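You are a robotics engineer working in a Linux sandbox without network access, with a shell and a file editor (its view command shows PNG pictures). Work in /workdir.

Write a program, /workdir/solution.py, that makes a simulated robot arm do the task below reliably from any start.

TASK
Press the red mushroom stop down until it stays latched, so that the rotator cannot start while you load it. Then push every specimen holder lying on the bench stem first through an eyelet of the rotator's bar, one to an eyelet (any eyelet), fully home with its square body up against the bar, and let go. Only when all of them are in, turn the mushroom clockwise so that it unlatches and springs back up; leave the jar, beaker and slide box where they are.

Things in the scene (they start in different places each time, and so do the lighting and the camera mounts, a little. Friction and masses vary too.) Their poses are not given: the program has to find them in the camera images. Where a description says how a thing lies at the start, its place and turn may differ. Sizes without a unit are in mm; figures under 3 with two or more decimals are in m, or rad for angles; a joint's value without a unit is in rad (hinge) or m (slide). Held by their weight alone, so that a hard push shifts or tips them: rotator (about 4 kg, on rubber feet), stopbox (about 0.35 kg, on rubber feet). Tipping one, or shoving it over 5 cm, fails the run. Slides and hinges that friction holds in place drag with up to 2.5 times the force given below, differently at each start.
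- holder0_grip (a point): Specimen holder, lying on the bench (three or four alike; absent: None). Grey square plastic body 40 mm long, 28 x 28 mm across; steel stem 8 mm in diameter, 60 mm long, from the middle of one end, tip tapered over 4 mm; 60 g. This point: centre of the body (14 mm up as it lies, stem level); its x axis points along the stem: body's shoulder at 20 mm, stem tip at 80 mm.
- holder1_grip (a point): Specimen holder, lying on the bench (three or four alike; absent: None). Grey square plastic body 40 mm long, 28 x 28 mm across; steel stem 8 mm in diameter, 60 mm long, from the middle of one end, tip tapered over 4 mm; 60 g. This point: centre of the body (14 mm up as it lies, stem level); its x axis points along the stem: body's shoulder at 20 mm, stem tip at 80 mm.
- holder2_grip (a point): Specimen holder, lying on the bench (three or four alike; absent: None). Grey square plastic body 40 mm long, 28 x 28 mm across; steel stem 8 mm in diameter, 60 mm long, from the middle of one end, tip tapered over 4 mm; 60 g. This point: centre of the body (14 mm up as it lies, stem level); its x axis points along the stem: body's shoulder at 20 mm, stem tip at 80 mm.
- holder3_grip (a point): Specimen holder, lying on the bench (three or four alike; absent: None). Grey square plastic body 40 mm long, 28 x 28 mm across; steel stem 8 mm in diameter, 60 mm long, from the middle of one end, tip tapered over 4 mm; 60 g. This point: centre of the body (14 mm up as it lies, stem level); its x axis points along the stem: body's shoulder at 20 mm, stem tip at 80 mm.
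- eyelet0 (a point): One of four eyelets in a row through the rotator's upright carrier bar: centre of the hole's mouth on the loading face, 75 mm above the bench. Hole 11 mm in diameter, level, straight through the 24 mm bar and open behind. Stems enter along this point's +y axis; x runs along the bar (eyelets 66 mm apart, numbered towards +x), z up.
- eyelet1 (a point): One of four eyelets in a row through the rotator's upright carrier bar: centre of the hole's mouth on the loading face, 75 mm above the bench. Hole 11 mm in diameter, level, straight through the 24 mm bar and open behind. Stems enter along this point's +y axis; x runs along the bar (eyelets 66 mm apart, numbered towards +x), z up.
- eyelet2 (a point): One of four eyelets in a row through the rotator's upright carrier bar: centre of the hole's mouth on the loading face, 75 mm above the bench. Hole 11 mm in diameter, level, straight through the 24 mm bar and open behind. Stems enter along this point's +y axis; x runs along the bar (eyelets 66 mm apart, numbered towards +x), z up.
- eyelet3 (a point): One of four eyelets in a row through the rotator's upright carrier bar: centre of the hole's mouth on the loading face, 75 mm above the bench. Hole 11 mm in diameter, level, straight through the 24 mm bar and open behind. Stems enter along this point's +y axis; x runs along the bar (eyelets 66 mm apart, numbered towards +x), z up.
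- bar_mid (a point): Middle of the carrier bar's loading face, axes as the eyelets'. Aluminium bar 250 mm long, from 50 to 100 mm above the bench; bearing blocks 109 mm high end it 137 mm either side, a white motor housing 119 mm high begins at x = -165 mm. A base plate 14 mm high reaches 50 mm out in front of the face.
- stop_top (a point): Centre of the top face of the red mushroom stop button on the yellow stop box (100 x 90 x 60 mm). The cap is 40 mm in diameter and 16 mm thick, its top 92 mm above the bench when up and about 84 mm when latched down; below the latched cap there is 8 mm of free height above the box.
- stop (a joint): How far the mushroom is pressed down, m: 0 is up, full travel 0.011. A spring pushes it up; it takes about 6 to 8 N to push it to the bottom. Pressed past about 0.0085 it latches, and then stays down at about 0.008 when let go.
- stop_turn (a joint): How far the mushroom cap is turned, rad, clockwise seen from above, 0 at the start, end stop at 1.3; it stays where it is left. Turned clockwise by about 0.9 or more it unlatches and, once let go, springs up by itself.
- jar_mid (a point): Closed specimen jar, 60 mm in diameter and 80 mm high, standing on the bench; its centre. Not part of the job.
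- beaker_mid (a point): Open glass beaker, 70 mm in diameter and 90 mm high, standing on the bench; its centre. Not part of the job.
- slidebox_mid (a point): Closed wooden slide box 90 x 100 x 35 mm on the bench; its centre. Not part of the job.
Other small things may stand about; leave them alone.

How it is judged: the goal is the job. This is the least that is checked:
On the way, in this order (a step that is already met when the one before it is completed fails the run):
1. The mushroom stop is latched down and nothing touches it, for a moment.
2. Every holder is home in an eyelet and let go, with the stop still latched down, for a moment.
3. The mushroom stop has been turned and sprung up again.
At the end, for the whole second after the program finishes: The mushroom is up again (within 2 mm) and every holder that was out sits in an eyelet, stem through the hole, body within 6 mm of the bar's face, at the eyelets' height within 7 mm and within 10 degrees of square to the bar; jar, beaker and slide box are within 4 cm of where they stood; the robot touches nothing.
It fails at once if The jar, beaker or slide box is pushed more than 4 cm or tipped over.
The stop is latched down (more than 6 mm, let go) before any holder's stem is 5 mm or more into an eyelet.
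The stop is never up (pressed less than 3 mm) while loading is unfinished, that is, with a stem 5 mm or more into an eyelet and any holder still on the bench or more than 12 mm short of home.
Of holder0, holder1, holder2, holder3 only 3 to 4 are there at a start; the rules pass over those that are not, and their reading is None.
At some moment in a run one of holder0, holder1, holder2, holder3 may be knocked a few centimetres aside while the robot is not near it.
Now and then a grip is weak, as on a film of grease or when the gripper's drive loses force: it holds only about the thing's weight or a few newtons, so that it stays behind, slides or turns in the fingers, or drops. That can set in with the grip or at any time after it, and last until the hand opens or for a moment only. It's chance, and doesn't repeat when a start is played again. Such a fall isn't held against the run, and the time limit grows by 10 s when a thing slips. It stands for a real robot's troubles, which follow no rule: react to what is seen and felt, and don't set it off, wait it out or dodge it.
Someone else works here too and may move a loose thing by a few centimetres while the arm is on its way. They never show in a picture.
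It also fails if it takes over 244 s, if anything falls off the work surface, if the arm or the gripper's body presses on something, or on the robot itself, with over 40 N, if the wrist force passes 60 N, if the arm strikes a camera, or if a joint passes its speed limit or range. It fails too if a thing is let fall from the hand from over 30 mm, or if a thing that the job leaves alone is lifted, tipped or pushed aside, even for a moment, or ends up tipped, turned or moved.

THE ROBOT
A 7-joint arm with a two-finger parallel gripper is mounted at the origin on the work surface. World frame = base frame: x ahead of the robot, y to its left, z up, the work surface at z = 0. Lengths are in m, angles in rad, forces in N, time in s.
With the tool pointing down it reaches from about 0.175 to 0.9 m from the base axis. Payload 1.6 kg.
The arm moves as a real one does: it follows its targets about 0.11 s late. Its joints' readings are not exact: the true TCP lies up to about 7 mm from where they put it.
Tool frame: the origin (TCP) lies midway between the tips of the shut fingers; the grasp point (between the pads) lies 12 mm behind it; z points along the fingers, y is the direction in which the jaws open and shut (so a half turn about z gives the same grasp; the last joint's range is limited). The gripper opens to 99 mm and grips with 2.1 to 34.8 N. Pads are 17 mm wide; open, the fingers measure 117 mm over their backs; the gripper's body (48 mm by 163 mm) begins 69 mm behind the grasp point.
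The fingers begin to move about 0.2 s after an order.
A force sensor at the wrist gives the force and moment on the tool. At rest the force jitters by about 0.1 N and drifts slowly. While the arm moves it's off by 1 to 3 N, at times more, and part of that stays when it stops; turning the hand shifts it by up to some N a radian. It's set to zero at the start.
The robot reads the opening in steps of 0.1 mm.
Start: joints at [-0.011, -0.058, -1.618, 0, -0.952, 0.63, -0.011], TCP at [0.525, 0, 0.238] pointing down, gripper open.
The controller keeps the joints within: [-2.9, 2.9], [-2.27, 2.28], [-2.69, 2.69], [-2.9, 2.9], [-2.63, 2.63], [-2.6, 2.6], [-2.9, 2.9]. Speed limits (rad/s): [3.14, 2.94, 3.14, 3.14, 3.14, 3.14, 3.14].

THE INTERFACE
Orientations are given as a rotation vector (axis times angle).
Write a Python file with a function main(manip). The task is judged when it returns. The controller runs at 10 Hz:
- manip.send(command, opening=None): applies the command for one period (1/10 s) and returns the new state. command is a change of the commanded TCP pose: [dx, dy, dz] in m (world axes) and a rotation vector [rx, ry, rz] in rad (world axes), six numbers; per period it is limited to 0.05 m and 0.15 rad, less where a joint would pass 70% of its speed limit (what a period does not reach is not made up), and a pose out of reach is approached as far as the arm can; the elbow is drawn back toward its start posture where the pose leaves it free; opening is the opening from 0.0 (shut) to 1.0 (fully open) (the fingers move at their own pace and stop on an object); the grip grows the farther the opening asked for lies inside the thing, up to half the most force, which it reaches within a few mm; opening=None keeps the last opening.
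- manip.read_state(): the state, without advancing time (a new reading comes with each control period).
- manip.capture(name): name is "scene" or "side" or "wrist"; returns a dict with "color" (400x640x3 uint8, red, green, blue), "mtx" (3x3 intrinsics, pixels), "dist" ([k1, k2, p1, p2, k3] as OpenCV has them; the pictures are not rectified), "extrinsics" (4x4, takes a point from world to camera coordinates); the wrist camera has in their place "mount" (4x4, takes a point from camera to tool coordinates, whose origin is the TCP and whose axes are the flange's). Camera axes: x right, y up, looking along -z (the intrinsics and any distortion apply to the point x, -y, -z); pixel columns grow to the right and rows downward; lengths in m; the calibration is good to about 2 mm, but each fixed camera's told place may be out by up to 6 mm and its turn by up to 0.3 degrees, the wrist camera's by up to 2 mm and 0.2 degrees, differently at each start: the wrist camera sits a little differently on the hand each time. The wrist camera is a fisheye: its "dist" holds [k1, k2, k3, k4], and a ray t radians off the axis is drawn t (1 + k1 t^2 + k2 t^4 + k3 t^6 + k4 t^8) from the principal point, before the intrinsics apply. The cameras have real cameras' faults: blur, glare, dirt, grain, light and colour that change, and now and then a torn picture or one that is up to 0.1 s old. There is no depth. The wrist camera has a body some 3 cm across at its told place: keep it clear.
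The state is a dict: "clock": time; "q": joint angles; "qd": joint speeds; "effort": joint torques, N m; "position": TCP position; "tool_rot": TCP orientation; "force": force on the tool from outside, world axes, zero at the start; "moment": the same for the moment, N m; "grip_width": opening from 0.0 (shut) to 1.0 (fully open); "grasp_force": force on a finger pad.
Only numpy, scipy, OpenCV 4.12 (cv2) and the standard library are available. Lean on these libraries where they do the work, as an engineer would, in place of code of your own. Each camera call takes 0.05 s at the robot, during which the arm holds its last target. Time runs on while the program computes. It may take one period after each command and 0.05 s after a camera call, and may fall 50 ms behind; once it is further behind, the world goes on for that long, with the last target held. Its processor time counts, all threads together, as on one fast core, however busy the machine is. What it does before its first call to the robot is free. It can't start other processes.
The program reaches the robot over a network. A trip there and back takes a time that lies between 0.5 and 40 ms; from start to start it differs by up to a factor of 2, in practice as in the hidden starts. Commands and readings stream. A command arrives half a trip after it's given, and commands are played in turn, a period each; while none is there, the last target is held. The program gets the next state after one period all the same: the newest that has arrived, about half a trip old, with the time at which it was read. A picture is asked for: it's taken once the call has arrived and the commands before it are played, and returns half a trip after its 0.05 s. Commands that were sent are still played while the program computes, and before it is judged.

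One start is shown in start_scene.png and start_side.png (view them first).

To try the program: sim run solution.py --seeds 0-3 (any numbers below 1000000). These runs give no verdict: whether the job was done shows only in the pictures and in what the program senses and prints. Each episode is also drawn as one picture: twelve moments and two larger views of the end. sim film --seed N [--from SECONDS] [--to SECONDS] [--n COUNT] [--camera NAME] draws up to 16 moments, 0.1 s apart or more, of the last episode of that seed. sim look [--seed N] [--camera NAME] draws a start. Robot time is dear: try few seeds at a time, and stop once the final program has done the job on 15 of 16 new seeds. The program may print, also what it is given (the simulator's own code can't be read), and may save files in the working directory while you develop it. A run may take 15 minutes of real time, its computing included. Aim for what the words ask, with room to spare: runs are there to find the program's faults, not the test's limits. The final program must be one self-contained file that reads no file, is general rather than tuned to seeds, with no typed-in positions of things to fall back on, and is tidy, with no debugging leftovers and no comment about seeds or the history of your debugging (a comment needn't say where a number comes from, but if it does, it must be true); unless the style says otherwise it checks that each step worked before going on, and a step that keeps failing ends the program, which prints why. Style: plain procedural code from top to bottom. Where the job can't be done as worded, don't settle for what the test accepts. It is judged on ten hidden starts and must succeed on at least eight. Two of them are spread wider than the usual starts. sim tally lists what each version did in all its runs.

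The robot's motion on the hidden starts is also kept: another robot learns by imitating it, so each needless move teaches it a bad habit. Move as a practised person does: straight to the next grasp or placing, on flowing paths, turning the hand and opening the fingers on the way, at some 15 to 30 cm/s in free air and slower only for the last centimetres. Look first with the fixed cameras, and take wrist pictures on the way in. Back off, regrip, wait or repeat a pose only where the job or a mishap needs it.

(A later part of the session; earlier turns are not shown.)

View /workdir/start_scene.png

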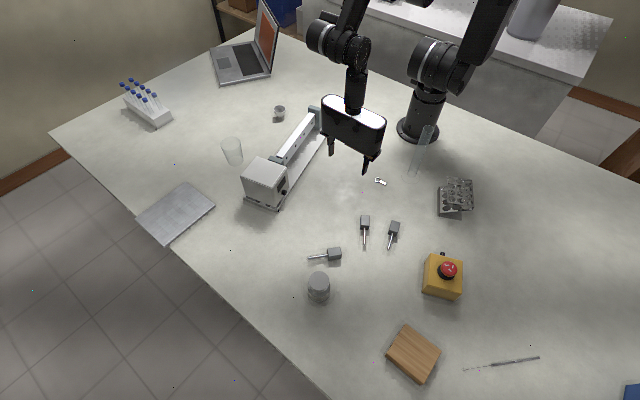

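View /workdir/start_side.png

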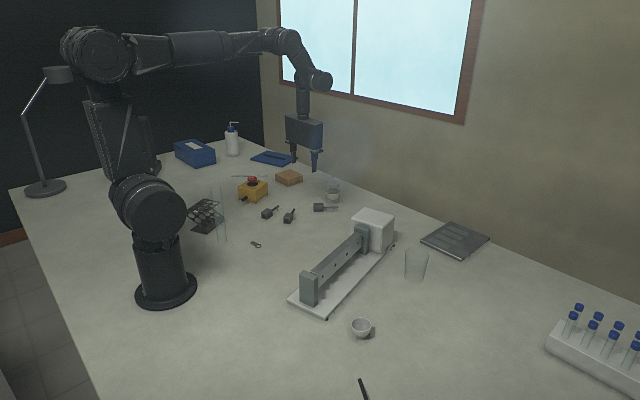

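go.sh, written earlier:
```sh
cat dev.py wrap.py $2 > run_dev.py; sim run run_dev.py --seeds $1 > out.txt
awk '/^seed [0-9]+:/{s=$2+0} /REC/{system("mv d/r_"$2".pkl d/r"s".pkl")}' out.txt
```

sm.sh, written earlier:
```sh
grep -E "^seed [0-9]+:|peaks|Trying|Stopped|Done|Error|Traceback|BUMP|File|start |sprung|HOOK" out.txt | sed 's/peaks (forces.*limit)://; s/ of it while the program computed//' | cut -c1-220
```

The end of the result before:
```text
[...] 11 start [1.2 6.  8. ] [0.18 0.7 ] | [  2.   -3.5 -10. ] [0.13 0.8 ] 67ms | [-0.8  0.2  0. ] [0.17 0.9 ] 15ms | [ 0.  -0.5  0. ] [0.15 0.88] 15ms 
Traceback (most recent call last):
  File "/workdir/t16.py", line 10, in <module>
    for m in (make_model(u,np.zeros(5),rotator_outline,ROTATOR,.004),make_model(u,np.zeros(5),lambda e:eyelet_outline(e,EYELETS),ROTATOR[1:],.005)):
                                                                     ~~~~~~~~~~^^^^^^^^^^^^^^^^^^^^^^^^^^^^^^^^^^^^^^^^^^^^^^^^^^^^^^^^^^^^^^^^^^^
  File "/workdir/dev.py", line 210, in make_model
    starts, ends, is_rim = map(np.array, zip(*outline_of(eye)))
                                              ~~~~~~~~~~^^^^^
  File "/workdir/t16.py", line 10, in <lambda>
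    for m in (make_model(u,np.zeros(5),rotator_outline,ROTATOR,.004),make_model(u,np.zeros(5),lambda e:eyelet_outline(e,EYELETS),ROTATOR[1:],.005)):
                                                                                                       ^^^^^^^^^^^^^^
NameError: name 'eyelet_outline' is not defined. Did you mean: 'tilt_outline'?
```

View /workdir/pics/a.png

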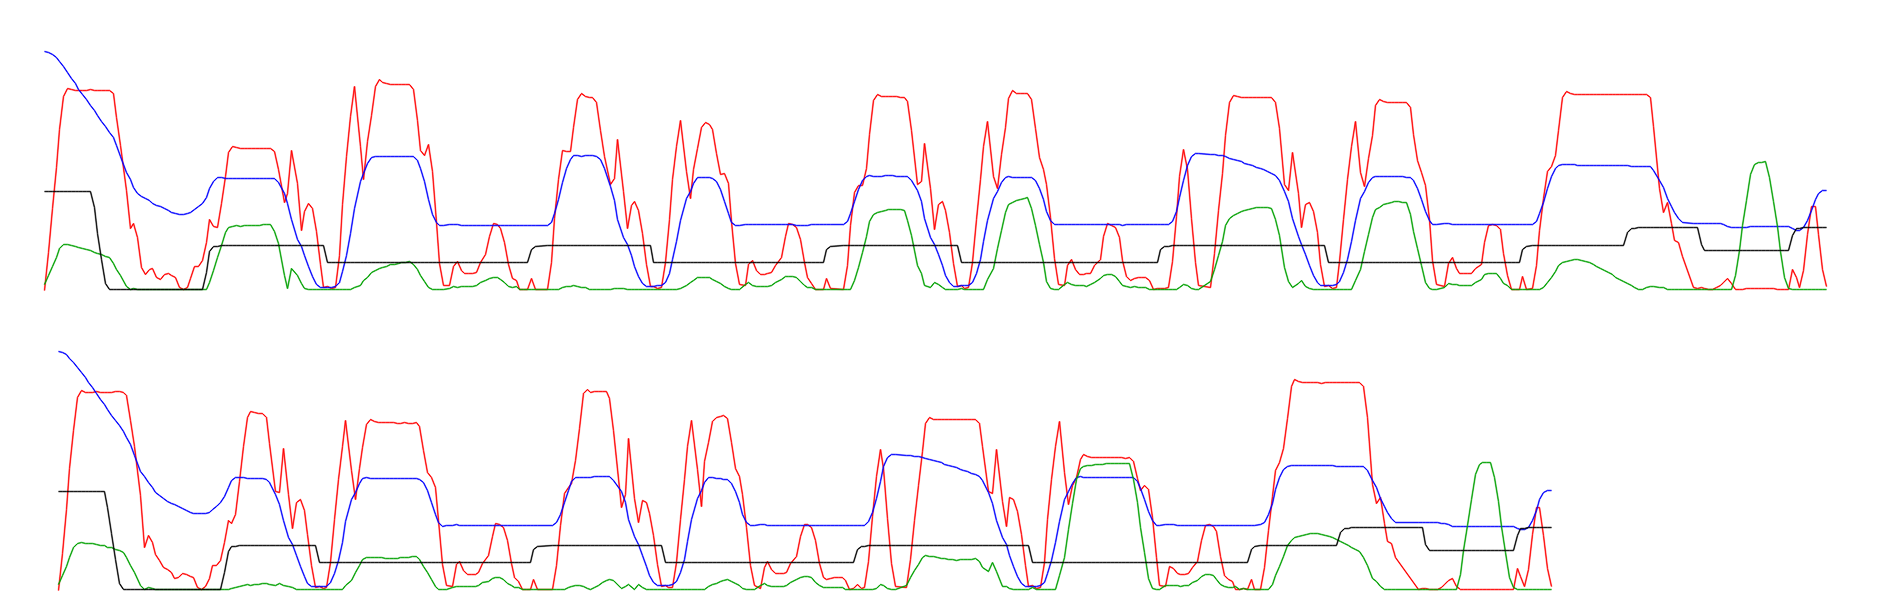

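```bash
cd /workdir; python3 - <<'E'
from ed import *
rep("        if force()[2] - unloaded < 1.8 and touched - bottom > 0.006:","        went_down = touched - bottom > 0.006 or abs(bottom - CAP_BOTTOMED) < 0.002\n        if went_down and force()[2] - unloaded < 1.8:")
rep('''        sag = 0.003 + SAG * gap''','''        print(f"Pushing home a holder that is {gap / MM:.0f} mm short in eyelet {eyelet}")
        sag = 0.003 + SAG * gap''')
rep('''        finish(holders, rotator, cap)
        print("Done: all holders are loaded and the stop is released.")''','''        count = finish(holders, rotator, cap)
        print(f"Done: {count} holders are loaded and the stop is released.")''')
rep('''        if turn_cap():
            return
''','''        if turn_cap():
            return len(loaded)
''')
E
sed '$d' hook.py > hook2.py; cat >> hook2.py <<'E'
PLAN={2:('t',.5,27.95,14),4:('d',.004,40,4)}
_lh=load_holder;_hv=hover_over_holder;_c=[0]
def load_holder(holder,flip,rotator,eyelet,loaded,others,r):
    if _c[0]==1:
        play();move_by_stem(holder,flip,rotator,others);return 'HOOK stem'
    return _lh(holder,flip,rotator,eyelet,loaded,others,r)
def hover_over_holder(h,*a):
    _c[0]+=1
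    if _c[0]==2:h=h+[.03,.025,0,.4,0];print('HOOK moved')
    return _hv(h,*a)
E
sed -i 's/|HOOK/|HOOK|Pushing/' sm.sh; time bash go.sh 12-14 hook2.py; bash sm.sh; grep -E "holder [0-9]|depth" out.txt | awk '/depth/{printf "d=%.1f\n",$3*1000;next}{printf "%s:%s ",$3,$(NF-1)}'
```

```text
seed 12: ran (76.38 s, 8.5 s)
   {'wrist_N': 58.18, 'joint_speed': 0.38}; upsets: ['holder1 knocked at 13.6 s']
    0.00 start [ 0.458 -0.288  0.     3.029  0.   ] 4 #2
    Trying again: HOOK stem
    HOOK moved
    HOOK ('t', 0.5, 27.95, 14) 27.4583
    32.81 BUMP [-0.3  2.5 11.1] #21
    Trying again: the holder slipped at the eyelet or would not go in
    HOOK ('d', 0.004, 40, 4) 51.6333
    Trying again: the holder slipped at the eyelet or would not go in
    56.83 BUMP [-7.9  5.5 47. ] #44
    Trying again: the holder lay too close to the rotator to be gripped
    61.38 BUMP [-7.5  6.2 46.6] #49
    Trying again: the holder lay too close to the rotator to be gripped
    65.96 BUMP [-8.1  6.6 48.6] #54
    Trying again: the holder lay too close to the rotator to be gripped
    70.89 BUMP [-7.   6.4 45. ] #60
    Trying again: the holder lay too close to the rotator to be gripped
    74.88 BUMP [-7.4  5.9 45. ] #65
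    Stopped: the holder lay too close to the rotator to be gripped
seed 13: ran (72.4 s, 6.77 s)
   {'wrist_N': 24.98, 'joint_speed': 0.43}; upsets: ['stopbox was moved 32 mm at 2.2 s']
    0.00 start [ 0.576 -0.092  0.     3.059  0.   ] 4 #2
    Trying again: HOOK stem
    HOOK moved
    HOOK ('t', 0.5, 27.95, 14) 27.5167
    HOOK ('d', 0.004, 40, 4) 46.6833
    Trying again: the holder slipped at the eyelet or would not go in
    52.47 BUMP [-2.6 -0.4 19. ] #46
    Trying again: the holder lay too close to the rotator to be gripped
    57.13 BUMP [-4.6 -1.3 20.5] #51
    Trying again: the holder lay too close to the rotator to be gripped
    61.83 BUMP [-2.6 -1.3 17.5] #56
    Trying again: the holder lay too close to the rotator to be gripped
    66.46 BUMP [-2.8 -0.7 18.7] #61
    Trying again: the holder lay too close to the rotator to be gripped
    70.90 BUMP [-3.6 -0.6 18.8] #66
    Stopped: the holder lay too close to the rotator to be gripped
seed 14: ran (59.9 s, 2.48 s)
   {'wrist_N': 16.74, 'joint_speed': 0.41}; upsets: ['holder3 knocked at 42.7 s']
    0.00 start [ 0.553 -0.208  0.    -2.958  0.   ] 3 #2
    Trying again: HOOK stem
    HOOK moved
    HOOK ('t', 0.5, 27.95, 14) 25.0583
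    Pushing home a holder that is 13 mm short in eyelet 0
    49.38 BUMP [-1.7  8.   3.1] #35
    58.45 sprung [92.6 92.9 93.1] #42
    Done: 3 holders are loaded and the stop is released.
5:0.6785 2:0.8001 5:0.1664 2:0.7355 d=59.4
5:0.7537 2:0.8853 5:0.7851 2:0.8149 d=56.6
5:0.6846 2:0.7532 d=16.7
5:0.5764 2:0.699 5:0.6362 2:0.6163 5:0.5767 2:0.5629 5:0.5396 2:0.5961 0:0.6182 5:0.5936 2:0.5841 5:0.516 2:0.6327 5:0.1475 2:0.11 0:0.5645 d=57.4
5:0.6256 2:0.6189 d=58.9
5:0.6506 2:0.7032 d=58.0
5:0.6295 2:0.6437 d=12.5
5:0.2625 2:0.6916 5:0.6626 2:0.7098 5:0.6752 2:0.7044 5:0.6922 2:0.7139 5:0.6767 2:0.6946 5:0.6667 2:0.8165 5:0.07144 2:0.604 d=58.7
5:0.8245 2:0.851 d=58.2
5:0.7697 2:0.8838 d=58.5

real	4m56.897s
user	0m0.084s
sys	0m0.026s
```

```bash
cd /workdir; python3 -c "
from v import *
L=[]
for s,k in ((12,42),(12,44),(12,54),(13,44),(13,46),(13,56),(12,19),(12,21),(13,13)):
    v=V(s,k);im=br(v['color'])[:350].copy();cv2.putText(im,f'{s} {k}',(5,25),0,.8,(255,0,0),2);L.append(im)
mos(L,3,'a')
for s,a,b,R in ((12,53,57.2,[.458,-.288,0,3.029,0]),(13,48,53,[.576,-.092,0,3.059,0])):
    print('\n'.join(t for t in rec(s)[2] if a<float(t.split()[0])<b))
    for c,o,x in rec(s)[0]:
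        if b-1.1<x['clock']<b:print(apply(np.linalg.inv(frame(np.array(R))),x['position'])*1e3,x['force'].round(1))
print('\n'.join(t for t in rec(12)[2] if 27<float(t.split()[0])<35 and ' in ' not in t))
"
```

View /workdir/pics/a.png

```text
53.89 next [ 0.566 -0.21   0.014 -1.688  0.   ] 0 0 2 #42
55.23 holder 5 [   3.6  -11.     0.  -200.     0. ] 0.5764 #43
55.68 holder 2 [-0.288  1.488  0.    -0.64   0.   ] 0.699 #44
56.83 BUMP [-7.9  5.5 47. ] #44
[-103.751  -80.      61.745] [-0.1  0.7  0.4]
[-104.301  -79.002   66.611] [-0.   0.2  0.5]
[-103.657  -77.29    66.221] [0.3 0.2 0.2]
[-103.563  -74.636   62.299] [-0.6  0.6  0.2]
[-104.02   -71.778   53.977] [-0.   0.1  1.2]
[-103.723  -69.908   41.309] [-0.   0.4  0.9]
[-102.807  -69.224   27.393] [-0.8 -0.8  0. ]
[-104.112  -68.819   24.301] [-7.9  5.9 47.1]
[-105.398  -68.509   24.422] [-6.2  5.9 36.9]
[-105.887  -68.318   25.883] [-0.2  0.8  1.4]
[-104.758  -68.564   26.032] [-0.   0.6  0.3]
48.83 next [ 0.614 -0.002  0.014  4.632  0.   ] 1 3.142 1 #44
49.91 holder 5 [-14.1  -1.8   0.  138.4   0. ] 0.2625 #45
51.02 holder 2 [ 0.   0.3  0.  14.8  0. ] 0.6916 #46
52.47 BUMP [-2.6 -0.4 19. ] #46
[ -3.755 -60.272  62.812] [ 0.6 -0.1  0.5]
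[ -4.097 -54.508  54.618] [ 0.7 -0.   0.7]
[ -3.864 -50.703  41.966] [ 0.2 -0.5  0.5]
[ -2.761 -48.877  27.859] [-0.1 -0.6 -0.2]
[ -1.556 -48.679  17.392] [-0.2 -0.3 -0.9]
[ -2.952 -48.96   15.669] [-2.8 -0.7 18.1]
[ -4.796 -50.482  16.017] [-0.3 -0.8  9.3]
[ -4.429 -49.386  16.781] [ 0.7 -0.2  1.3]
[ -3.284 -48.623  17.202] [ 0.7 -0.4 -0.3]
[ -1.318 -48.541  20.703] [ 0.1 -0.1 -0.8]
[ -1.568 -48.542  31.22 ] [ 0.1  0.3 -0.6]
27.46 held 3.142 [ 1.  -0.1 -2.7  0.  60.2] 0.7447 0.6524 0.02788 17.4 #19
30.41 held 3.142 [ -1.    0.   -1.9   0.  134.4] 0.4657 0.6314 0.02788 17.4 #20
30.41 held 3.142 [ -1.7   0.2  -0.7   0.  134.4] 0.4465 0.6396 0.02788 17.4 #21
32.81 BUMP [-0.3  2.5 11.1] #21
34.51 next [0.703 0.074 0.014 3.167 0.   ] 1 3.142 3 #24
```

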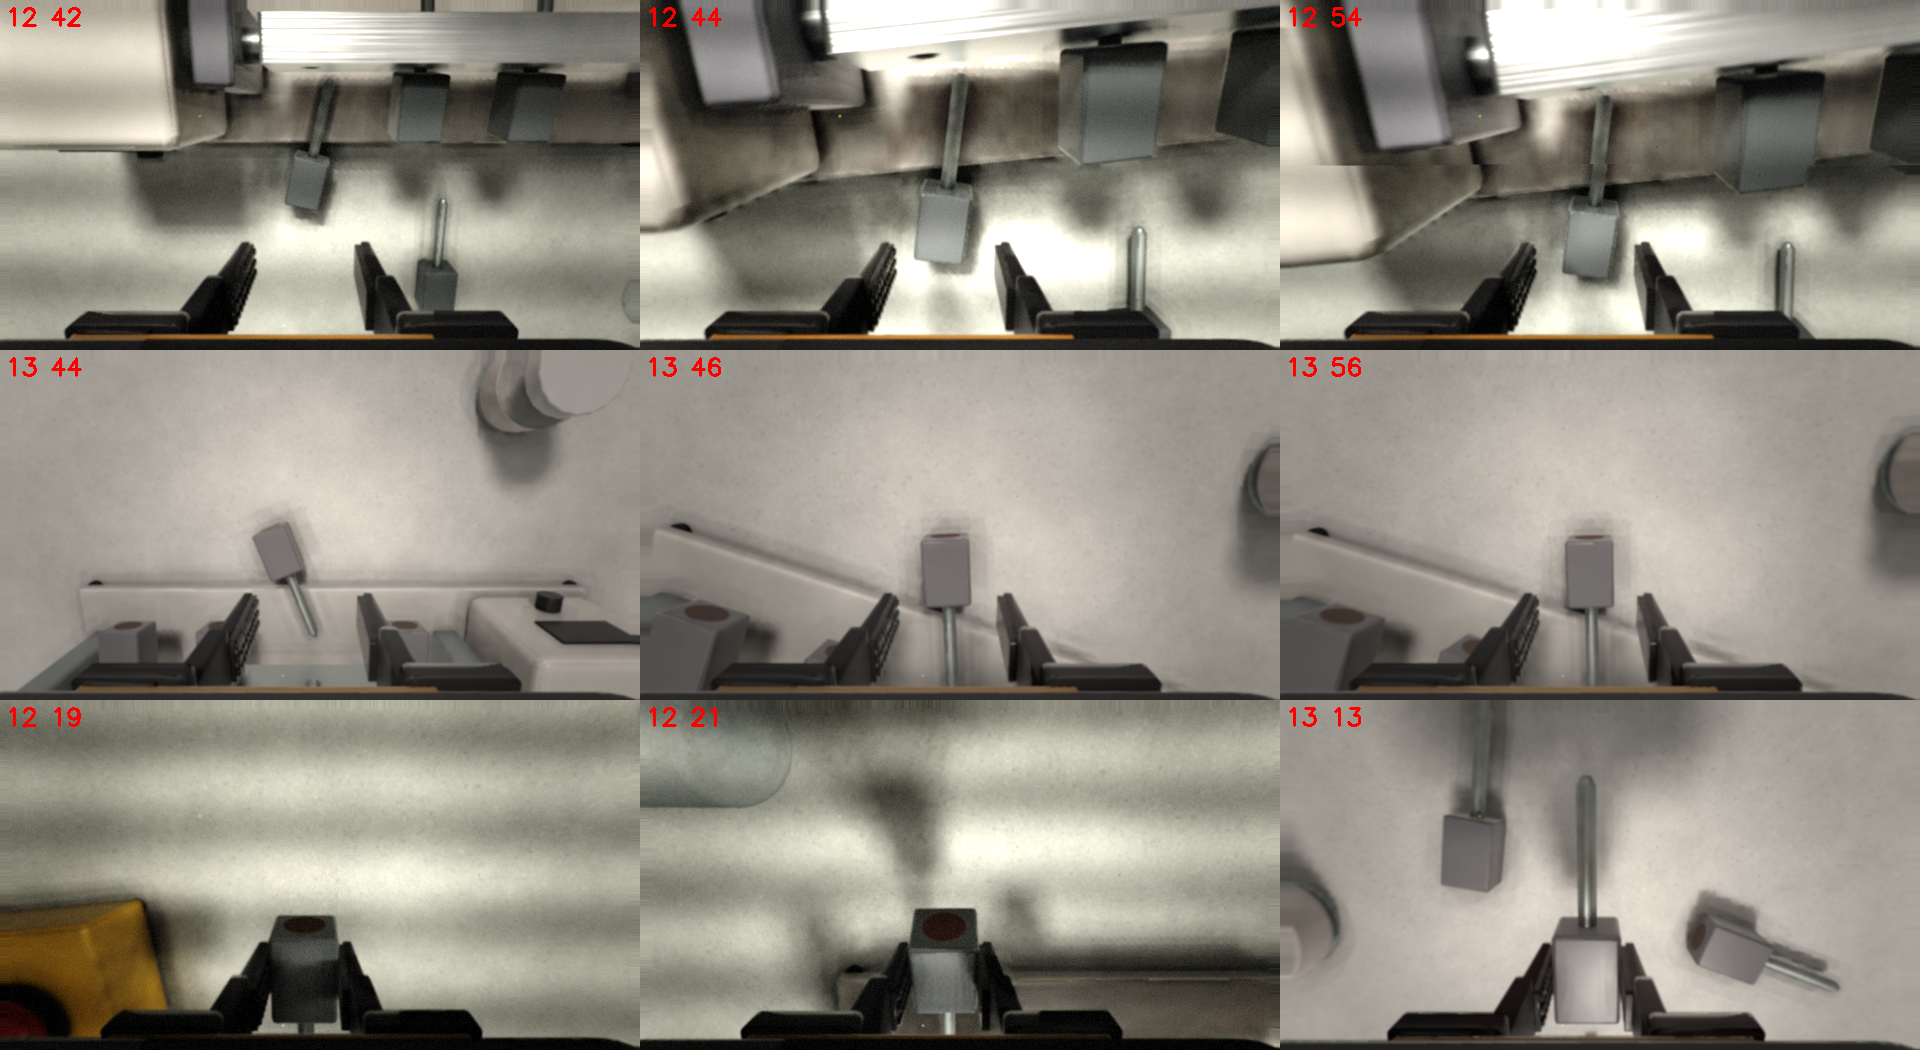

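```bash
cd /workdir; python3 -c "
from v import *
print([(round(x['clock'],1),round(x['position'][2]*1e3+5),round(x['force'][2],1).item(),round(x['grasp_force'],1)) for c,o,x in rec(12)[0] if 32<x['clock']<33.3])
for s in (5,12,13):print(sorted({(round(o*99,2),round(x['grasp_force'],1)) for c,o,x in rec(s)[0] if 0<x['grasp_force']<15 and abs(x['grip_width']*99-28)<.5}))
"; python3 - <<'E'
from ed import *
cut('def draw_out','def is_holding','''def draw_out(holder, rotator):
    """Pull a holder away from the rotator, the hand's narrow side to the bar.

    One that points at the bar is pinched by its body; one that lies along it is raked from behind.
    """
    to_rotator = np.linalg.inv(frame(rotator)) @ frame(holder)
    body = apply(to_rotator, corners(BODY[0]))
    along, pinch = body[:, 0].mean(), abs(to_rotator[1, 0]) > 0.57
    beside = [box for box in ROTATOR[:4] if box[0, 0] - 0.085 < along < box[1, 0] + 0.085]
    out = max(-body[:, 1].mean() if pinch else -body[:, 1].max() - 0.014,
              *(0.027 - box[0, 1] for box in beside), 0)
    flip, height = nearest_flip(rotator), max(0.018, holder[2] - 0.006)
    arm["opening"] = 0.06 if pinch else 0.016
    travel(facing_bar(rotator, along, out, 0.1, flip), 0.1)
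    plan(at_height(goal(), height), overlap=1, speed=NEAR_SPEED)
    if play(guard=6.0):
        if pinch:
            set_fingers(0.0)
        plan(facing_bar(rotator, along, 0.145 if pinch else 0.132, height + 0.002, flip), speed=NEAR_SPEED)
        play()
        if pinch:
            set_fingers(0.06)


''')
rep("SPEED, ACCELERATION = 0.26, 0.6","SPEED, ACCELERATION = 0.26, 0.6\nNEAR_SPEED = 0.065                      # slow enough to stop on a bump well within the force limits")
s0=open('dev.py').read()
rep("overlap=3, speed=0.1)","overlap=3, speed=NEAR_SPEED)");rep("speed=0.08)","speed=NEAR_SPEED)");rep("speed=0.06)","speed=NEAR_SPEED)");rep("speed=0.12)","speed=NEAR_SPEED)");rep("plan(start, speed=0.1)","plan(start, speed=NEAR_SPEED)")
rep("grasp_pose(holder, flip, HOVER_HEIGHT)","hover_pose(holder, flip, rotator, loaded)")
cut('def is_cramped','def draw_out','')
rep('def hover_over_holder','''def is_cramped(holder, rotator, loaded):
    """Whether the gripper's body would come down on the rotator in grasping this holder."""
    body = grid([0.012, 0.0082, 0, 0, 0], [2, 10, 0, 0, 0])[:, :3]
    body = apply(np.linalg.inv(frame(rotator)) @ frame(holder), body)
    return min(box_gap(body, box) for box in tall_parts(loaded)) < 0.002


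def hover_pose(holder, flip, rotator, loaded):
    return grasp_pose(holder, flip, 0.1 if is_cramped(holder, rotator, loaded) else HOVER_HEIGHT)


def hover_over_holder''')
E
```

```text
[(32.0, 66, -0.5, 17.4), (32.1, 61, -0.0, 17.4), (32.2, 54, -0.2, 17.4), (32.3, 47, -0.0, 17.4), (32.4, 40, -0.3, 17.4), (32.5, 33, -0.7, 17.4), (32.6, 26, 2.6, 17.4), (32.7, 20, 2.3, 17.4), (32.8, 13, 11.7, 17.4), (32.9, 11, 9.8, 17.4), (33.0, 12, -0.3, 17.4), (33.1, 13, -0.3, 17.4), (33.2, 14, -0.4, 17.4)]
[(0.0, 9.8), (0.0, 9.9), (0.0, 13.1), (0.0, 13.5), (0.0, 13.8), (0.0, 14.5), (0.0, 15.0), (44.0, 9.8)]
[(0.0, 0.5), (0.0, 0.6), (0.0, 12.8), (0.0, 12.9), (0.0, 13.2), (0.0, 13.7)]
[(0.0, 3.0), (0.0, 3.1), (0.0, 12.3), (0.0, 13.2), (0.0, 13.3), (0.0, 14.1)]
```

```bash
cd /workdir; sed '$d' hook.py > hook3.py; echo "PLAN={2:('d',.004,40,4),4:('d',-.002,40,4)}" >> hook3.py; bash go.sh 12,13,15 hook3.py; bash sm.sh
```

```bash
cd /workdir; grep -v "TRACE(" dev.py > solution.py; wc -l solution.py; awk 'length>110{print NR": "length}' solution.py; sed -n '/^# -* moving the arm/,$p' solution.py | head -c 29000
```

```text
seed 12: ran (87.52 s, 6.58 s)
   {'wrist_N': 18.41, 'joint_speed': 0.41}; upsets: ['holder1 knocked at 13.6 s']
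    0.00 start [ 0.458 -0.288  0.     3.029  0.   ] 4 #2
    HOOK ('d', 0.004, 40, 4) 24.2
    Trying again: the holder slipped at the eyelet or would not go in
    Trying again: the holder lay askew on the rotator's base plate
    HOOK ('d', -0.002, 40, 4) 51.45
    Trying again: the holder slipped at the eyelet or would not go in
    Trying again: the holder lay too close to the rotator to be gripped
    86.07 sprung [92.7 93.3 93. ] #70
    Done: 4 holders are loaded and the stop is released.
seed 13: ran (87.18 s, 4.0 s)
   {'wrist_N': 18.37, 'joint_speed': 0.43}; upsets: ['stopbox was moved 32 mm at 1.8 s', 'holder0 knocked at 70.1 s']
    0.00 start [ 0.576 -0.092  0.     3.059  0.   ] 4 #2
    HOOK ('d', 0.004, 40, 4) 21.2667
    Trying again: the holder slipped at the eyelet or would not go in
    Trying again: the holder lay askew on the rotator's base plate
    HOOK ('d', -0.002, 40, 4) 45.8667
    Trying again: the holder slipped at the eyelet or would not go in
    Trying again: the holder lay askew on the rotator's base plate
    Pushing home a holder that is 28 mm short in eyelet 2
    77.70 BUMP [-0.1  9.6  2.7] #68
    85.72 sprung [92.  92.  92.5] #75
    Done: 4 holders are loaded and the stop is released.
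seed 15: ran (67.93 s, 13.33 s)
   {'wrist_N': 20.0, 'joint_speed': 0.42}; upsets: ['holder2 knocked at 30.6 s']
    0.00 start [ 0.519 -0.141  0.     2.968  0.   ] 4 #2
    HOOK ('d', 0.004, 40, 4) 23.7333
    Trying again: the holder slipped at the eyelet or would not go in
    Trying again: a holder is not where it was seen
    HOOK ('d', -0.002, 40, 4) 45.2917
    Trying again: the holder slipped at the eyelet or would not go in
    Trying again: a holder is not where it was seen
    Trying again: a holder is not where it was seen
    Trying again: a holder is not where it was seen
    Trying again: a holder is not where it was seen
    Stopped: a holder is not where it was seen
```

```text
1200 solution.py
198: 111
# ---------------------------------------------------------------- moving the arm
# The hand always points down. Its pose is [x, y, z, yaw]: z is the TCP's height above the bench and
# yaw the direction in which the wrist camera sits. Moves are added up in a queue of per-period
# steps, so that overlapping moves and late corrections blend into one flowing path.

PERIOD = 0.1
SPEED, ACCELERATION = 0.26, 0.6
NEAR_SPEED = 0.065                      # slow enough to stop on a bump well within the force limits
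METRES_PER_RADIAN = 0.2                 # a turn of the hand is timed like a move of this length
WRIST_RANGE = 2.8
POINTING_DOWN = Rotation.from_rotvec([0, np.pi, 0])
# The joints put the TCP too low by about droop * (reach + DROOP_LEVER); touching the stop renews droop.
DROOP, DROOP_LEVER = 0.0063, 0.16

arm = {}


def give_up(reason):
    raise RuntimeError(reason)


def height_error(point):
    return arm["droop"] * (np.hypot(point[0], point[1]) + DROOP_LEVER)


def reachable_yaw(point, yaw):
    """The yaw, written within half a turn of the middle of the last joint's range at that point."""
    azimuth = np.arctan2(point[1], point[0])
    return azimuth + wrap(yaw - azimuth)


def hand():
    """The hand's measured pose."""
    position = np.asarray(arm["state"]["position"])
    ahead = Rotation.from_rotvec(arm["state"]["tool_rot"]).apply([-1, 0, 0])
    return np.r_[position + height_error(position) * UP,
                 reachable_yaw(position, np.arctan2(ahead[1], ahead[0]))]


def force():
    return np.array(arm["state"]["force"])


def grip_width():
    return arm["state"]["grip_width"] * FULL_OPENING


def look(name):
    picture = arm["manip"].capture(name)
    tool = np.eye(4)
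    tool[:3, :3] = Rotation.from_rotvec(arm["state"]["tool_rot"]).as_matrix()
    tool[:3, 3] = hand()[:3]
    if name == "wrist":
        picture = dict(picture, mount=frame([0, arm["camera_offset"], 0, 0, 0]) @ picture["mount"])
    return make_view(name, picture, tool, grip_width())


def step(change=(0, 0, 0, 0)):
    """Move the target for one period."""
    target = arm["target"] + change
    rise = change[2] - height_error(target) + height_error(arm["target"])
    arm["state"] = arm["manip"].send([change[0], change[1], rise, 0, 0, change[3]],
                                     arm["opening"] / FULL_OPENING)
    arm["target"] = target


def goal():
    """Where the queued moves end."""
    return arm["target"] + arm["queue"].sum(0)


def plan(pose, start=0, overlap=None, speed=SPEED):
    """Queue a straight move of the goal to pose; returns how many periods it takes.

    It begins after start periods, and no sooner than overlap periods before the queue's end.
    """
    change = pose - goal()
    length = np.linalg.norm(change * [1, 1, 1, METRES_PER_RADIAN])
    if length < 1e-5:
        return 0
    speed = min(speed, np.sqrt(length * ACCELERATION))
    shape = np.convolve(np.ones(int(np.ceil(length / speed / PERIOD))),
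                        np.ones(int(np.ceil(speed / ACCELERATION / PERIOD + 0.5))))
    if overlap is not None:
        start = max(start, len(arm["queue"]) - overlap)
    queue = np.pad(arm["queue"], [(0, max(0, start + len(shape) - len(arm["queue"]))), (0, 0)])
    queue[start:start + len(shape)] += np.outer(shape / shape.sum(), change)
    arm["queue"] = queue
    return len(shape)


def play(leave=0, guard=14.0, while_true=None):
    """Play the queue until leave periods remain.

    On a bump above guard newtons, or once while_true fails, stop short and return False.
    """
    unloaded = force()
    while len(arm["queue"]) > leave:
        change, arm["queue"] = arm["queue"][0], arm["queue"][1:]
        step(change)
        push = force() - unloaded
        unloaded += 0.1 * push          # the sensor's offset wanders as the hand moves and turns
        if np.linalg.norm(push) > guard:
            arm["queue"] = arm["queue"][:0]
            step(hand() - arm["target"] + np.r_[MM * push / np.linalg.norm(push), 0])
            step()
            return False
        if while_true and not while_true():
            arm["queue"] = np.outer([0.6, 0.3], change)
            play()
            return False
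    return True


def play_freely(leave=0):
    if not play(leave):
        give_up("the hand ran into something on its way")


def at_height(pose, height):
    return np.r_[pose[:2], height, pose[3]]


def travel(pose, height):
    """Queue an arch: up to the height, across, and down to pose."""
    if height > goal()[2] + MM:
        plan(at_height(goal(), height), overlap=3)
        plan(at_height(pose, height), start=min(3, len(arm["queue"]) - 1), overlap=4)
    else:
        plan(at_height(pose, height), overlap=4)
    plan(pose, overlap=4)


def set_fingers(opening):
    """Open or shut the fingers and wait for them; returns the width they reach."""
    arm["opening"] = opening
    for count in range(10):
        before = grip_width()
        step()
        if count >= 3 and abs(grip_width() - before) < 0.002 or abs(grip_width() - opening) < 0.003:
            break
    return grip_width()


# ---------------------------------------------------------------- the stop

CAP_OPENING, CAP_GRIP_HEIGHT, CAP_TURN = 0.062, 0.072, 1.15


def hover_over_cap(cap, yaw, height, opening):
    """Come down over the cap, steering by the wrist camera; returns while still on the move."""
    travel(np.r_[cap + 0.022 * UP, yaw], height)
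    play_freely(leave=12)
    arm["opening"] = opening
    play_freely(leave=2)
    for _ in range(5):
        seen = find_cap(look("wrist"), cap[2]) or find_cap(look("scene"), cap[2])
        if seen is None:
            play_freely()
            continue
        error, cap = distance(seen[0], cap), seen[0]
        plan(np.r_[cap[:2], goal()[2:]])
        if error < 0.012:
            return cap
        play_freely()
    give_up("cannot make out the stop's cap")


def latch_stop(cap):
    """Press the cap to the bottom with shut fingers and feel that it does not follow them up."""
    for _ in range(3):
        cap = hover_over_cap(cap, goal()[3], CAP_UP + 0.055, 0.0)
        plan(at_height(goal(), CAP_UP + 0.006), overlap=2, speed=NEAR_SPEED)
        play()
        unloaded, touched = force()[2], None
        while arm["target"][2] > CAP_BOTTOMED - 0.016:
            step([0, 0, -0.0025 if touched is None else -0.0015, 0])
            push = force()[2] - unloaded
            if touched is None and push > 2.5:
                touched = hand()[2]
            if push > 22 or push > 11 and touched - hand()[2] > 0.008:
                break
        else:
            continue
        bottom = hand()[2]
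        while hand()[2] < bottom + 0.0045:
            step([0, 0, 0.003, 0])
        went_down = touched - bottom > 0.006 or abs(bottom - CAP_BOTTOMED) < 0.002
        if went_down and force()[2] - unloaded < 1.8:
            arm["droop"] += (CAP_BOTTOMED - bottom) / (np.hypot(cap[0], cap[1]) + DROOP_LEVER)
            arm["target"][2] += CAP_BOTTOMED - bottom
            return np.r_[cap[:2], CAP_LATCHED]
    give_up("the stop does not latch")


def reach_round_cap(cap, rotator):
    """Lower the open fingers on either side of the latched cap, with wrist room left to turn it."""
    azimuth = np.arctan2(cap[1], cap[0])
    yaw = np.clip(goal()[3], azimuth - WRIST_RANGE + CAP_TURN + 0.1, azimuth + WRIST_RANGE - 0.1)
    for _ in range(3):
        cap = hover_over_cap(cap, yaw, max(cruise_height(cap, rotator), CAP_UP + 0.035), CAP_OPENING)
        plan(at_height(goal(), CAP_GRIP_HEIGHT), overlap=2, speed=NEAR_SPEED)
        if play(guard=6.0):
            step()
            return cap
    give_up("the fingers do not get round the stop's cap")


def turn_cap():
    """Grip the cap, turn it clockwise, let go and lift the hand; returns whether it has sprung up."""
    unloaded = force()
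    if abs(set_fingers(0.0) - 2 * CAP_RADIUS) < 0.004:
        # The light box would turn with the cap unless it is pressed onto the bench.
        while (force() - unloaded)[2] < 7.0 and arm["target"][2] > CAP_GRIP_HEIGHT - 0.008:
            step([0, 0, -0.001, 0])
        plan(goal() - [0, 0, 0, CAP_TURN])
        turning, arm["queue"] = arm["queue"], arm["queue"][:0]
        for change in turning:
            step(change + np.r_[0.0001 * (force() - unloaded)[:2], 0, 0])       # giving way sideways
            if abs(arm["state"]["moment"][2]) > 0.5:                            # at its end stop
                break
    set_fingers(CAP_OPENING)
    plan(at_height(goal(), CAP_UP + 0.012))
    play_freely()
    step()
    step()
    heights = [cap_height(look("wrist")) for _ in range(3)]
    return np.median(heights) > (CAP_UP + CAP_LATCHED) / 2


# ---------------------------------------------------------------- the holders
# A grasp's "flip" is 0 if the stem points to the wrist camera's side and pi if it points away.

GRIP_HEIGHT, HOVER_HEIGHT, HOLDER_OPENING = 0.008, 0.048, 0.044
LOAD_HEIGHT = GRIP_HEIGHT + EYELETS[0, 2] - HALF_BODY
STAND_OFF = 0.010                       # from the stem's tip to the bar before it is pushed in
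# Where to aim in turn (along the bar, up) if the tip meets the face; a slipping stem usually droops.
SEARCH = MM * np.array([(0, 0), (0, 4), (3.5, 0), (-3.5, 0), (0, -4)])


def cruise_height(point, rotator):
    """A height that clears everything on the way to the point; the motor housing is the tallest."""
    path = apply(np.linalg.inv(frame(rotator)), np.linspace(goal()[:3], point[:3], 20))
    return 0.138 if box_gap(path, ROTATOR[3]) < TIP + 0.01 else 0.116


def grasp_pose(holder, flip, height):
    """The hand's pose over a holder, at a height above whatever the holder lies on."""
    return np.r_[holder[:2], holder[2] - HALF_BODY + height, reachable_yaw(holder, holder[3] + flip)]


def facing_bar(rotator, along, out, height, flip):
    """The hand's pose square to the bar, at a place along it and a distance out from its face."""
    point = apply(frame(rotator), [along, -out, height])
    return np.r_[point, reachable_yaw(point, rotator[3] + np.pi / 2 + flip)]


def load_pose(rotator, eyelet, flip):
    return facing_bar(rotator, EYELETS[eyelet, 0], TIP + STAND_OFF, LOAD_HEIGHT, flip)


def nearest_flip(rotator):
    """The way of facing the bar that takes the least turning from here."""
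    return min((0, np.pi), key=lambda flip: abs(load_pose(rotator, 0, flip)[3] - goal()[3]))


def wrist_room(pose):
    return WRIST_RANGE - abs(pose[3] - np.arctan2(pose[1], pose[0]))


def choose_next(holders, rotator, loaded):
    """First (holder, eyelet, flip) of the order of work that needs the least moving and turning."""
    free = [eyelet for eyelet in range(len(EYELETS)) if eyelet not in loaded]
    mouths = [load_pose(rotator, eyelet, 0) for eyelet in free]
    _, nearest = linear_sum_assignment([[distance(h, m) ** 2 for m in mouths] for h in holders])
    ends = {(i, flip): (grasp_pose(holder, flip, 0), load_pose(rotator, free[nearest[i]], flip))
            for i, holder in enumerate(holders) for flip in (0, np.pi)}
    by_the_bar = [apply(np.linalg.inv(frame(rotator)), holder[:3])[1] > -0.14 for holder in holders]
    jobs = [[(i, flip) for flip in (0, np.pi) if wrist_room(ends[i, flip][0]) > 0.1]
            for i in range(len(holders))]
    best = (np.inf, None)
    for order in itertools.permutations(jobs):
        for route in itertools.product(*order):
            legs = np.diff([goal()] + [pose for job in route for pose in ends[job]], axis=0)
            cost = np.hypot(legs[:, 0], legs[:, 1]).sum() + METRES_PER_RADIAN * abs(legs[:, 3]).sum()
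            for place, (i, flip) in enumerate(route):
                cost += 0.2 * place * by_the_bar[i]     # loaded holders would be in the gripper's way
                if flip:        # hides the eyelets, which should be seen from close by at least once
                    cost += 2.0 if place == 0 and not loaded else 0.05
            if cost < best[0]:
                best = cost, route[0]
    index, flip = best[1]
    return holders[index], free[nearest[index]], flip


def is_cramped(holder, rotator, loaded):
    """Whether the gripper's body would come down on the rotator in grasping this holder."""
    body = grid([0.012, 0.0082, 0, 0, 0], [2, 10, 0, 0, 0])[:, :3]
    body = apply(np.linalg.inv(frame(rotator)) @ frame(holder), body)
    return min(box_gap(body, box) for box in tall_parts(loaded)) < 0.002


def hover_pose(holder, flip, rotator, loaded):
    return grasp_pose(holder, flip, 0.1 if is_cramped(holder, rotator, loaded) else HOVER_HEIGHT)


def hover_over_holder(holder, flip, rotator, loaded):
    """Come down over a holder, steering by the wrist camera; returns while still on the move.

    Gives the holder's pose, or None if it is not there, and the flip.
    """
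    travel(hover_pose(holder, flip, rotator, loaded), cruise_height(holder, rotator))
    arm["opening"] = HOLDER_OPENING
    for leave in (5, 2, 0, 0, 0):
        play_freely(leave)
        view = look("wrist")
        seen, score = track_holder(view, holder)
        if score < DOUBT["wrist"] + 0.03:
            if leave > 2 and score > 0.4:
                continue                # the picture may be torn or stale; another follows
            nearby = find_holders([view], rotator, loaded, [holder], 0.09)
            if nearby:
                seen = min(nearby, key=lambda pose: distance(pose, holder))
            elif leave or score < DOUBT["wrist"] - 0.07:
                continue
        error, holder = distance(seen, holder) + 0.03 * abs(wrap(seen[3] - holder[3])), seen
        if wrist_room(grasp_pose(holder, flip, 0)) < -0.05:
            flip = np.pi - flip
        if error > 0.025:
            plan(at_height(goal(), 0.095))
            travel(hover_pose(holder, flip, rotator, loaded), 0.095)
        else:
            plan(hover_pose(holder, flip, rotator, loaded))
        if leave <= 2 and error < 0.010:
            return holder, flip
    return None, flip


def draw_out(holder, rotator):
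    """Pull a holder away from the rotator, the hand's narrow side to the bar.

    One that points at the bar is pinched by its body; one that lies along it is raked from behind.
    """
    to_rotator = np.linalg.inv(frame(rotator)) @ frame(holder)
    body = apply(to_rotator, corners(BODY[0]))
    along, pinch = body[:, 0].mean(), abs(to_rotator[1, 0]) > 0.57
    beside = [box for box in ROTATOR[:4] if box[0, 0] - 0.085 < along < box[1, 0] + 0.085]
    out = max(-body[:, 1].mean() if pinch else -body[:, 1].max() - 0.014,
              *(0.027 - box[0, 1] for box in beside), 0)
    flip, height = nearest_flip(rotator), max(0.018, holder[2] - 0.006)
    arm["opening"] = 0.06 if pinch else 0.016
    travel(facing_bar(rotator, along, out, 0.1, flip), 0.1)
    plan(at_height(goal(), height), overlap=1, speed=NEAR_SPEED)
    if play(guard=6.0):
        if pinch:
            set_fingers(0.0)
        plan(facing_bar(rotator, along, 0.145 if pinch else 0.132, height + 0.002, flip), speed=NEAR_SPEED)
        play()
        if pinch:
            set_fingers(0.06)


def is_holding():
    return abs(grip_width() - 2 * HALF_BODY) < 0.003


def grasp_view(view, flip):
    """A wrist view in the coordinates of a perfectly grasped holder."""
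    holder = np.eye(4)
    holder[:3, :3] = (POINTING_DOWN * Rotation.from_euler("z", flip)).as_matrix()
    holder[2, 3] = GRIP_HEIGHT - HALF_BODY
    return relative(view, view["tool"] @ holder)


def check_grip(flip):
    """A wrist view and the held holder's offset from a perfect grasp: None if it has tipped or gone."""
    for _ in range(2):                  # a bad finding gets a second look
        view = look("wrist")
        offset, level = fit_held(grasp_view(view, flip), np.array([0, 0, -0.0015, 0, 0.025]), 0.11)
        _, tipped = fit_held(grasp_view(view, flip), np.array([0, 0, -0.0015, 0, 0.35]), 0.18)
        if is_holding() and level > max(tipped - 0.03, 0.3):
            return view, offset
    return view, None


def has_slid_back(view, offset):
    """Whether the held holder's body has clearly moved back from where it was in the fingers."""
    ends = make_model(view, offset, lambda eye: [edge for edge in crosswise_outline(eye)[:-1] if edge[2]],
                      BODY, 0.002)
    shifts = grid([0.0004, 0, 0, 0, 0], [20, 0, 0, 0, 0]) - [0.006, 0, 0, 0, 0]
    scores = match(view, ends, offset + shifts)
    back = shifts[:, 0] < -0.004
    return scores[back].max() > scores[~back].max() + 0.15


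def set_down(pose, flip, rotator):
    """Lay the held holder on the bench and let go.

    The hand comes down backwards, so that a hanging stem drags on the bench and levels out.
    """
    travel(pose + np.r_[0.04 * heading(pose[3] + flip) + 0.075 * UP, 0], cruise_height(pose, rotator))
    play(leave=2)
    plan(pose, speed=NEAR_SPEED)
    play(guard=10.0)
    set_fingers(HOLDER_OPENING)


def push_in(start, inward, flip, offset):
    """Push the stem in from the stand-off, giving way sideways; returns how deep the tip got."""
    length = TIP - SHOULDER
    unloaded, looked = force(), False
    aside = start - arm["target"]
    aside[:3] -= (aside[:3] @ inward) * inward
    while is_holding():
        depth = (arm["target"] - start)[:3] @ inward - STAND_OFF
        push = force() - unloaded
        against = -push @ inward
        if against > (3.0 if depth > length - 0.002 else 6.0) or depth > length + 0.007:
            break
        if depth > 0.011 and not looked:
            # A weak grip lets a holder that misses the hole slide back with no force to speak of.
            looked = True
            if has_slid_back(grasp_view(look("wrist"), flip), offset):
                break
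        sideways = push + against * inward
        sideways *= max(0.0, 1 - 1.0 / max(np.linalg.norm(sideways), 1e-6))
        stride = np.interp(depth / MM, [-8, -4, 5, 14, 44, 57], [4, 2, 2, 8, 8, 1.5]) * MM
        if depth > -0.005 and np.linalg.norm(aside[:3]) > MM:
            stride = 0.0
        step(0.7 * aside + np.r_[stride * inward + np.clip(0.0002 * sideways, -0.0006, 0.0006), 0])
        aside *= 0.3
    depth = (hand() - start)[:3] @ inward - STAND_OFF
    step(np.r_[((hand() - arm["target"])[:3] @ inward + 0.0004) * inward, 0])      # ease the push
    return depth


def insert(rotator, eyelet, flip, loaded, is_retry):
    """From the stand-off, aim the held holder at its eyelet and push it home.

    Returns how deep the stem went, or None if it would not go in.
    """
    for along, up in SEARCH if is_retry else SEARCH[:2]:
        step()
        step()
        arm["target"] = hand()
        view, offset = check_grip(flip)
        if offset is None:
            return None
        if not flip:
            # The jaws centre the holder, so where it seems off to one side, the camera is.
            view = relative(view, frame(np.r_[offset[1] * heading(hand()[3] + np.pi / 2), 0, 0]))
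            arm["camera_offset"] -= offset[1]
            rotator[:] = track_rotator(view, rotator, loaded, 0.006 if loaded and not is_retry else 0.014)
        inward = heading(rotator[3] + np.pi / 2)
        start = load_pose(rotator, eyelet, flip)
        start[:3] += along * heading(rotator[3]) + up * UP - offset[0] * inward
        depth = push_in(start, inward, flip, offset)
        if depth > TIP - SHOULDER - 0.008 or depth > BAR_DEPTH and not is_holding():
            # Where the hand has ended up along the bar is where the eyelet is.
            found = apply(np.linalg.inv(frame(rotator)), hand()[:3])[0] - EYELETS[eyelet, 0]
            rotator[:3] += found * heading(rotator[3])
            return depth
        plan(start, speed=NEAR_SPEED)
        play()
    return None


def reseat(rotator, eyelet):
    """Look down on a loaded holder and push it home if it is short; False if the eyelet is empty."""
    along, inward = EYELETS[eyelet, 0], np.r_[heading(rotator[3] + np.pi / 2), 0]
    flip = nearest_flip(rotator)
    for _ in range(4):
        above = facing_bar(rotator, along, SHOULDER, 0.14, flip)
        travel(above, above[2])
        play_freely(leave=4)
        arm["opening"] = HOLDER_OPENING
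        play_freely()
        step()
        step()
        view = look("wrist")
        bar = track_rotator(view, rotator, range(len(EYELETS)), 0.007)
        gap, score = fit_seated(view, bar, eyelet)
        if score < 0.28 or gap < 0.0045:
            return score >= 0.28
        print(f"Pushing home a holder that is {gap / MM:.0f} mm short in eyelet {eyelet}")
        sag = 0.003 + SAG * gap
        plan(facing_bar(rotator, along, SHOULDER + gap, LOAD_HEIGHT - sag, flip), speed=NEAR_SPEED)
        if play(guard=6.0):
            set_fingers(0.0)
            plan(goal() + (gap + 0.003) * (inward + [0, 0, SAG, 0]), speed=0.02)
            play(guard=8.0)
            set_fingers(HOLDER_OPENING)
    give_up("a holder does not stay home in its eyelet")


def let_go(rotator, eyelet, depth):
    """Open the fingers and make sure that the holder stays home; False if the eyelet is empty."""
    beyond = depth - (TIP - SHOULDER)
    felt_home = is_holding() and -0.0065 < beyond < 0.005
    set_fingers(HOLDER_OPENING)
    if felt_home:
        felt_bar = rotator + np.r_[beyond * heading(rotator[3] + np.pi / 2), 0, 0]
        gap, score = fit_seated(look("wrist"), felt_bar, eyelet)
        if score > 0.28 and gap < 0.0045:
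            return True
    return reseat(rotator, eyelet)


def seated_gaps(view, rotator, eyelets):
    """From a fixed camera, each loaded holder's gap to the bar; those it cannot make out are left out."""
    bar = rotator_in(view, rotator, 0.016)
    fits = {eyelet: fit_seated(view, bar, eyelet) for eyelet in eyelets}
    return {eyelet: gap for eyelet, (gap, score) in fits.items() if score > 0.33}


def doubtful_eyelets(views, rotator, loaded):
    """The loaded eyelets in which the fixed cameras do not show a holder that is home."""
    near, far = (seated_gaps(view, rotator, loaded) for view in views)
    limit = min(0.0045, min(near.values(), default=0) + 0.0025)
    return [eyelet for eyelet in loaded
            if (near[eyelet] > limit if eyelet in near else far.get(eyelet, np.inf) > 0.007)]


def resting_place(holder, flip, rotator, others):
    """Where to lay the held holder for a fresh grip: level, clear of the others, and close by.

    The pose it was picked up from, if given, is one of the choices.
    """
    along = np.clip(apply(np.linalg.inv(frame(rotator)), hand()[:3])[0], -0.05, 0.0)
    places = [facing_bar(rotator, x, 0.18, GRIP_HEIGHT, flip) for x in (along, -0.08, 0.01)]
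    clear = [place for place in places if all(
        distance(place[:3] + 0.04 * heading(place[3] + flip), other[:3] + 0.03 * heading(other[3])) > 0.11
        for other in others)]
    if holder is not None and not rests_on_plate(holder, rotator):
        clear.append(grasp_pose(holder, flip, GRIP_HEIGHT))
    return min(clear or places,
               key=lambda place: np.linalg.norm((place - hand()) * [1, 1, 0, METRES_PER_RADIAN]))


def rests_on_plate(holder, rotator):
    """Whether the holder lies partly on the rotator's base plate, and so not level."""
    axis = np.outer(np.linspace(-SHOULDER, TIP - 0.003, 10), [1, 0, 0])
    return box_gap(apply(np.linalg.inv(frame(rotator)) @ frame(holder), axis), ROTATOR[4]) == 0


def carry(rotator, eyelet, flip):
    """Lift the holder and take it to the stand-off, as long as it stays put in the fingers."""
    end = load_pose(rotator, eyelet, flip)
    travel(end, cruise_height(end, rotator))
    if not play(len(arm["queue"]) - 6, while_true=is_holding):
        return False
    firm = check_grip(flip)[1] is not None
    return play(while_true=lambda: firm and is_holding())


def move_by_stem(holder, flip, rotator, others):
    """Take a holder that has no room for the fingers beside its body by the stem, to a free place."""
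    arm["opening"] = 0.02
    by_stem = holder + np.r_[(SHOULDER + 0.013) * heading(holder[3]), 0, 0]
    travel(grasp_pose(by_stem, flip, 0.004), max(goal()[2] + 0.01, HOVER_HEIGHT))
    if play(guard=6.0) and set_fingers(0.0) > STEM_RADIUS:
        set_down(resting_place(None, flip, rotator, others), flip, rotator)


def load_holder(holder, flip, rotator, eyelet, loaded, others, is_retry):
    """From above a holder, take it to an eyelet; returns what went wrong, or None."""
    if is_cramped(holder, rotator, loaded):
        draw_out(holder, rotator)
        return "the holder lay too close to the rotator to be gripped"
    plan(grasp_pose(holder, flip, GRIP_HEIGHT), overlap=3, speed=NEAR_SPEED)
    if not play(guard=6.0):
        if is_retry:
            move_by_stem(holder, flip, rotator, others)
        return "the fingers met something on the way down"
    set_fingers(0.0)
    if not is_holding():
        set_fingers(HOLDER_OPENING)
        return "the fingers missed the holder's body"
    if rests_on_plate(holder, rotator):
        trouble = "the holder lay askew on the rotator's base plate"
    elif not carry(rotator, eyelet, flip):
        trouble = "the holder slipped on the way"
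    else:
        depth = insert(rotator, eyelet, flip, loaded, is_retry)
        if depth is not None:
            return None if let_go(rotator, eyelet, depth) else "the holder is not in its eyelet"
        trouble = "the holder slipped at the eyelet or would not go in"
    if is_holding() or set_fingers(0.0) > STEM_RADIUS:
        set_down(resting_place(holder, flip, rotator, others), flip, rotator)
    return trouble


def update_holders(expected, views, rotator, loaded, anywhere):
    """Where the holders on the bench lie now; one that is out of sight keeps its old pose."""
    if len(loaded) == len(EYELETS):
        return []
    seen = find_holders(views, rotator, loaded, None if anywhere else expected)
    unseen = sorted(expected, key=lambda old: -min((distance(old, new) for new in seen), default=0))
    count = max(len(seen), len(expected)) if anywhere else len(expected)
    return (seen + unseen)[:min(count, len(EYELETS) - len(loaded))]


def load_all(holders, rotator, loaded):
    """Load the holders one by one, adding the eyelets used to the list of loaded ones."""
    mishaps = 0
    while holders:
        chosen, eyelet, flip = choose_next(holders, rotator, loaded)
        holder, flip = hover_over_holder(chosen, flip, rotator, loaded)
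        if holder is None:
            trouble = "a holder is not where it was seen"
            if mishaps and len(loaded) + len(holders) > FEWEST_HOLDERS:
                holders = [pose for pose in holders if pose is not chosen]
        else:
            others = sorted(holders, key=lambda pose: distance(pose, holder))[1:]
            trouble = load_holder(holder, flip, rotator, eyelet, loaded, others, mishaps > 0)
            holders = others + [np.r_[hand()[:2], HALF_BODY, hand()[3] + flip, 0]] * bool(trouble)
        if trouble:
            mishaps += 1
            if mishaps > 5:
                give_up(trouble)
            print("Trying again:", trouble)
            arm["opening"] = HOLDER_OPENING
            plan(at_height(goal(), 0.15))
            play_freely()
            step()
            views = [look(name) for name in ("scene", "side", "wrist")]
            first, second = (rotator_in(view, rotator, 0.05) for view in views[:2])
            if distance(first, second) < 0.025 and distance((first + second) / 2, rotator) > 0.016:
                rotator[:] = (first + second) / 2       # it has been moved
            holders = update_holders(holders, views, rotator, loaded, anywhere=True)
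        else:
            loaded.append(eyelet)
            mishaps = 0
            scene = look("scene")
            if holders:
                holders = update_holders(holders, [scene, look("side")], rotator, loaded, anywhere=False)
            for earlier, gap in seated_gaps(scene, rotator, loaded[:-1]).items():
                if gap > 0.007 and not reseat(rotator, earlier):
                    loaded.remove(earlier)


def finish(holders, rotator, cap):
    """Load the holders; release the stop only once a look back shows that all of them are home."""
    loaded, seen_close, surveyed_with, turns = [], [], None, 0
    for _ in range(8):
        load_all(holders, rotator, loaded)
        cap = reach_round_cap(cap, rotator)
        views = [look(name) for name in ("scene", "side")]
        doubtful = [eyelet for eyelet in doubtful_eyelets(views, rotator, loaded) if eyelet not in seen_close]
        for eyelet in doubtful:
            if reseat(rotator, eyelet):
                seen_close.append(eyelet)
            else:
                loaded.remove(eyelet)
        holders = []
        if surveyed_with != loaded:
            holders, surveyed_with = update_holders([], views, rotator, loaded, anywhere=True), list(loaded)
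        if doubtful or holders:
            continue
        if len(loaded) < FEWEST_HOLDERS:
            give_up(f"only {len(loaded)} ho
```

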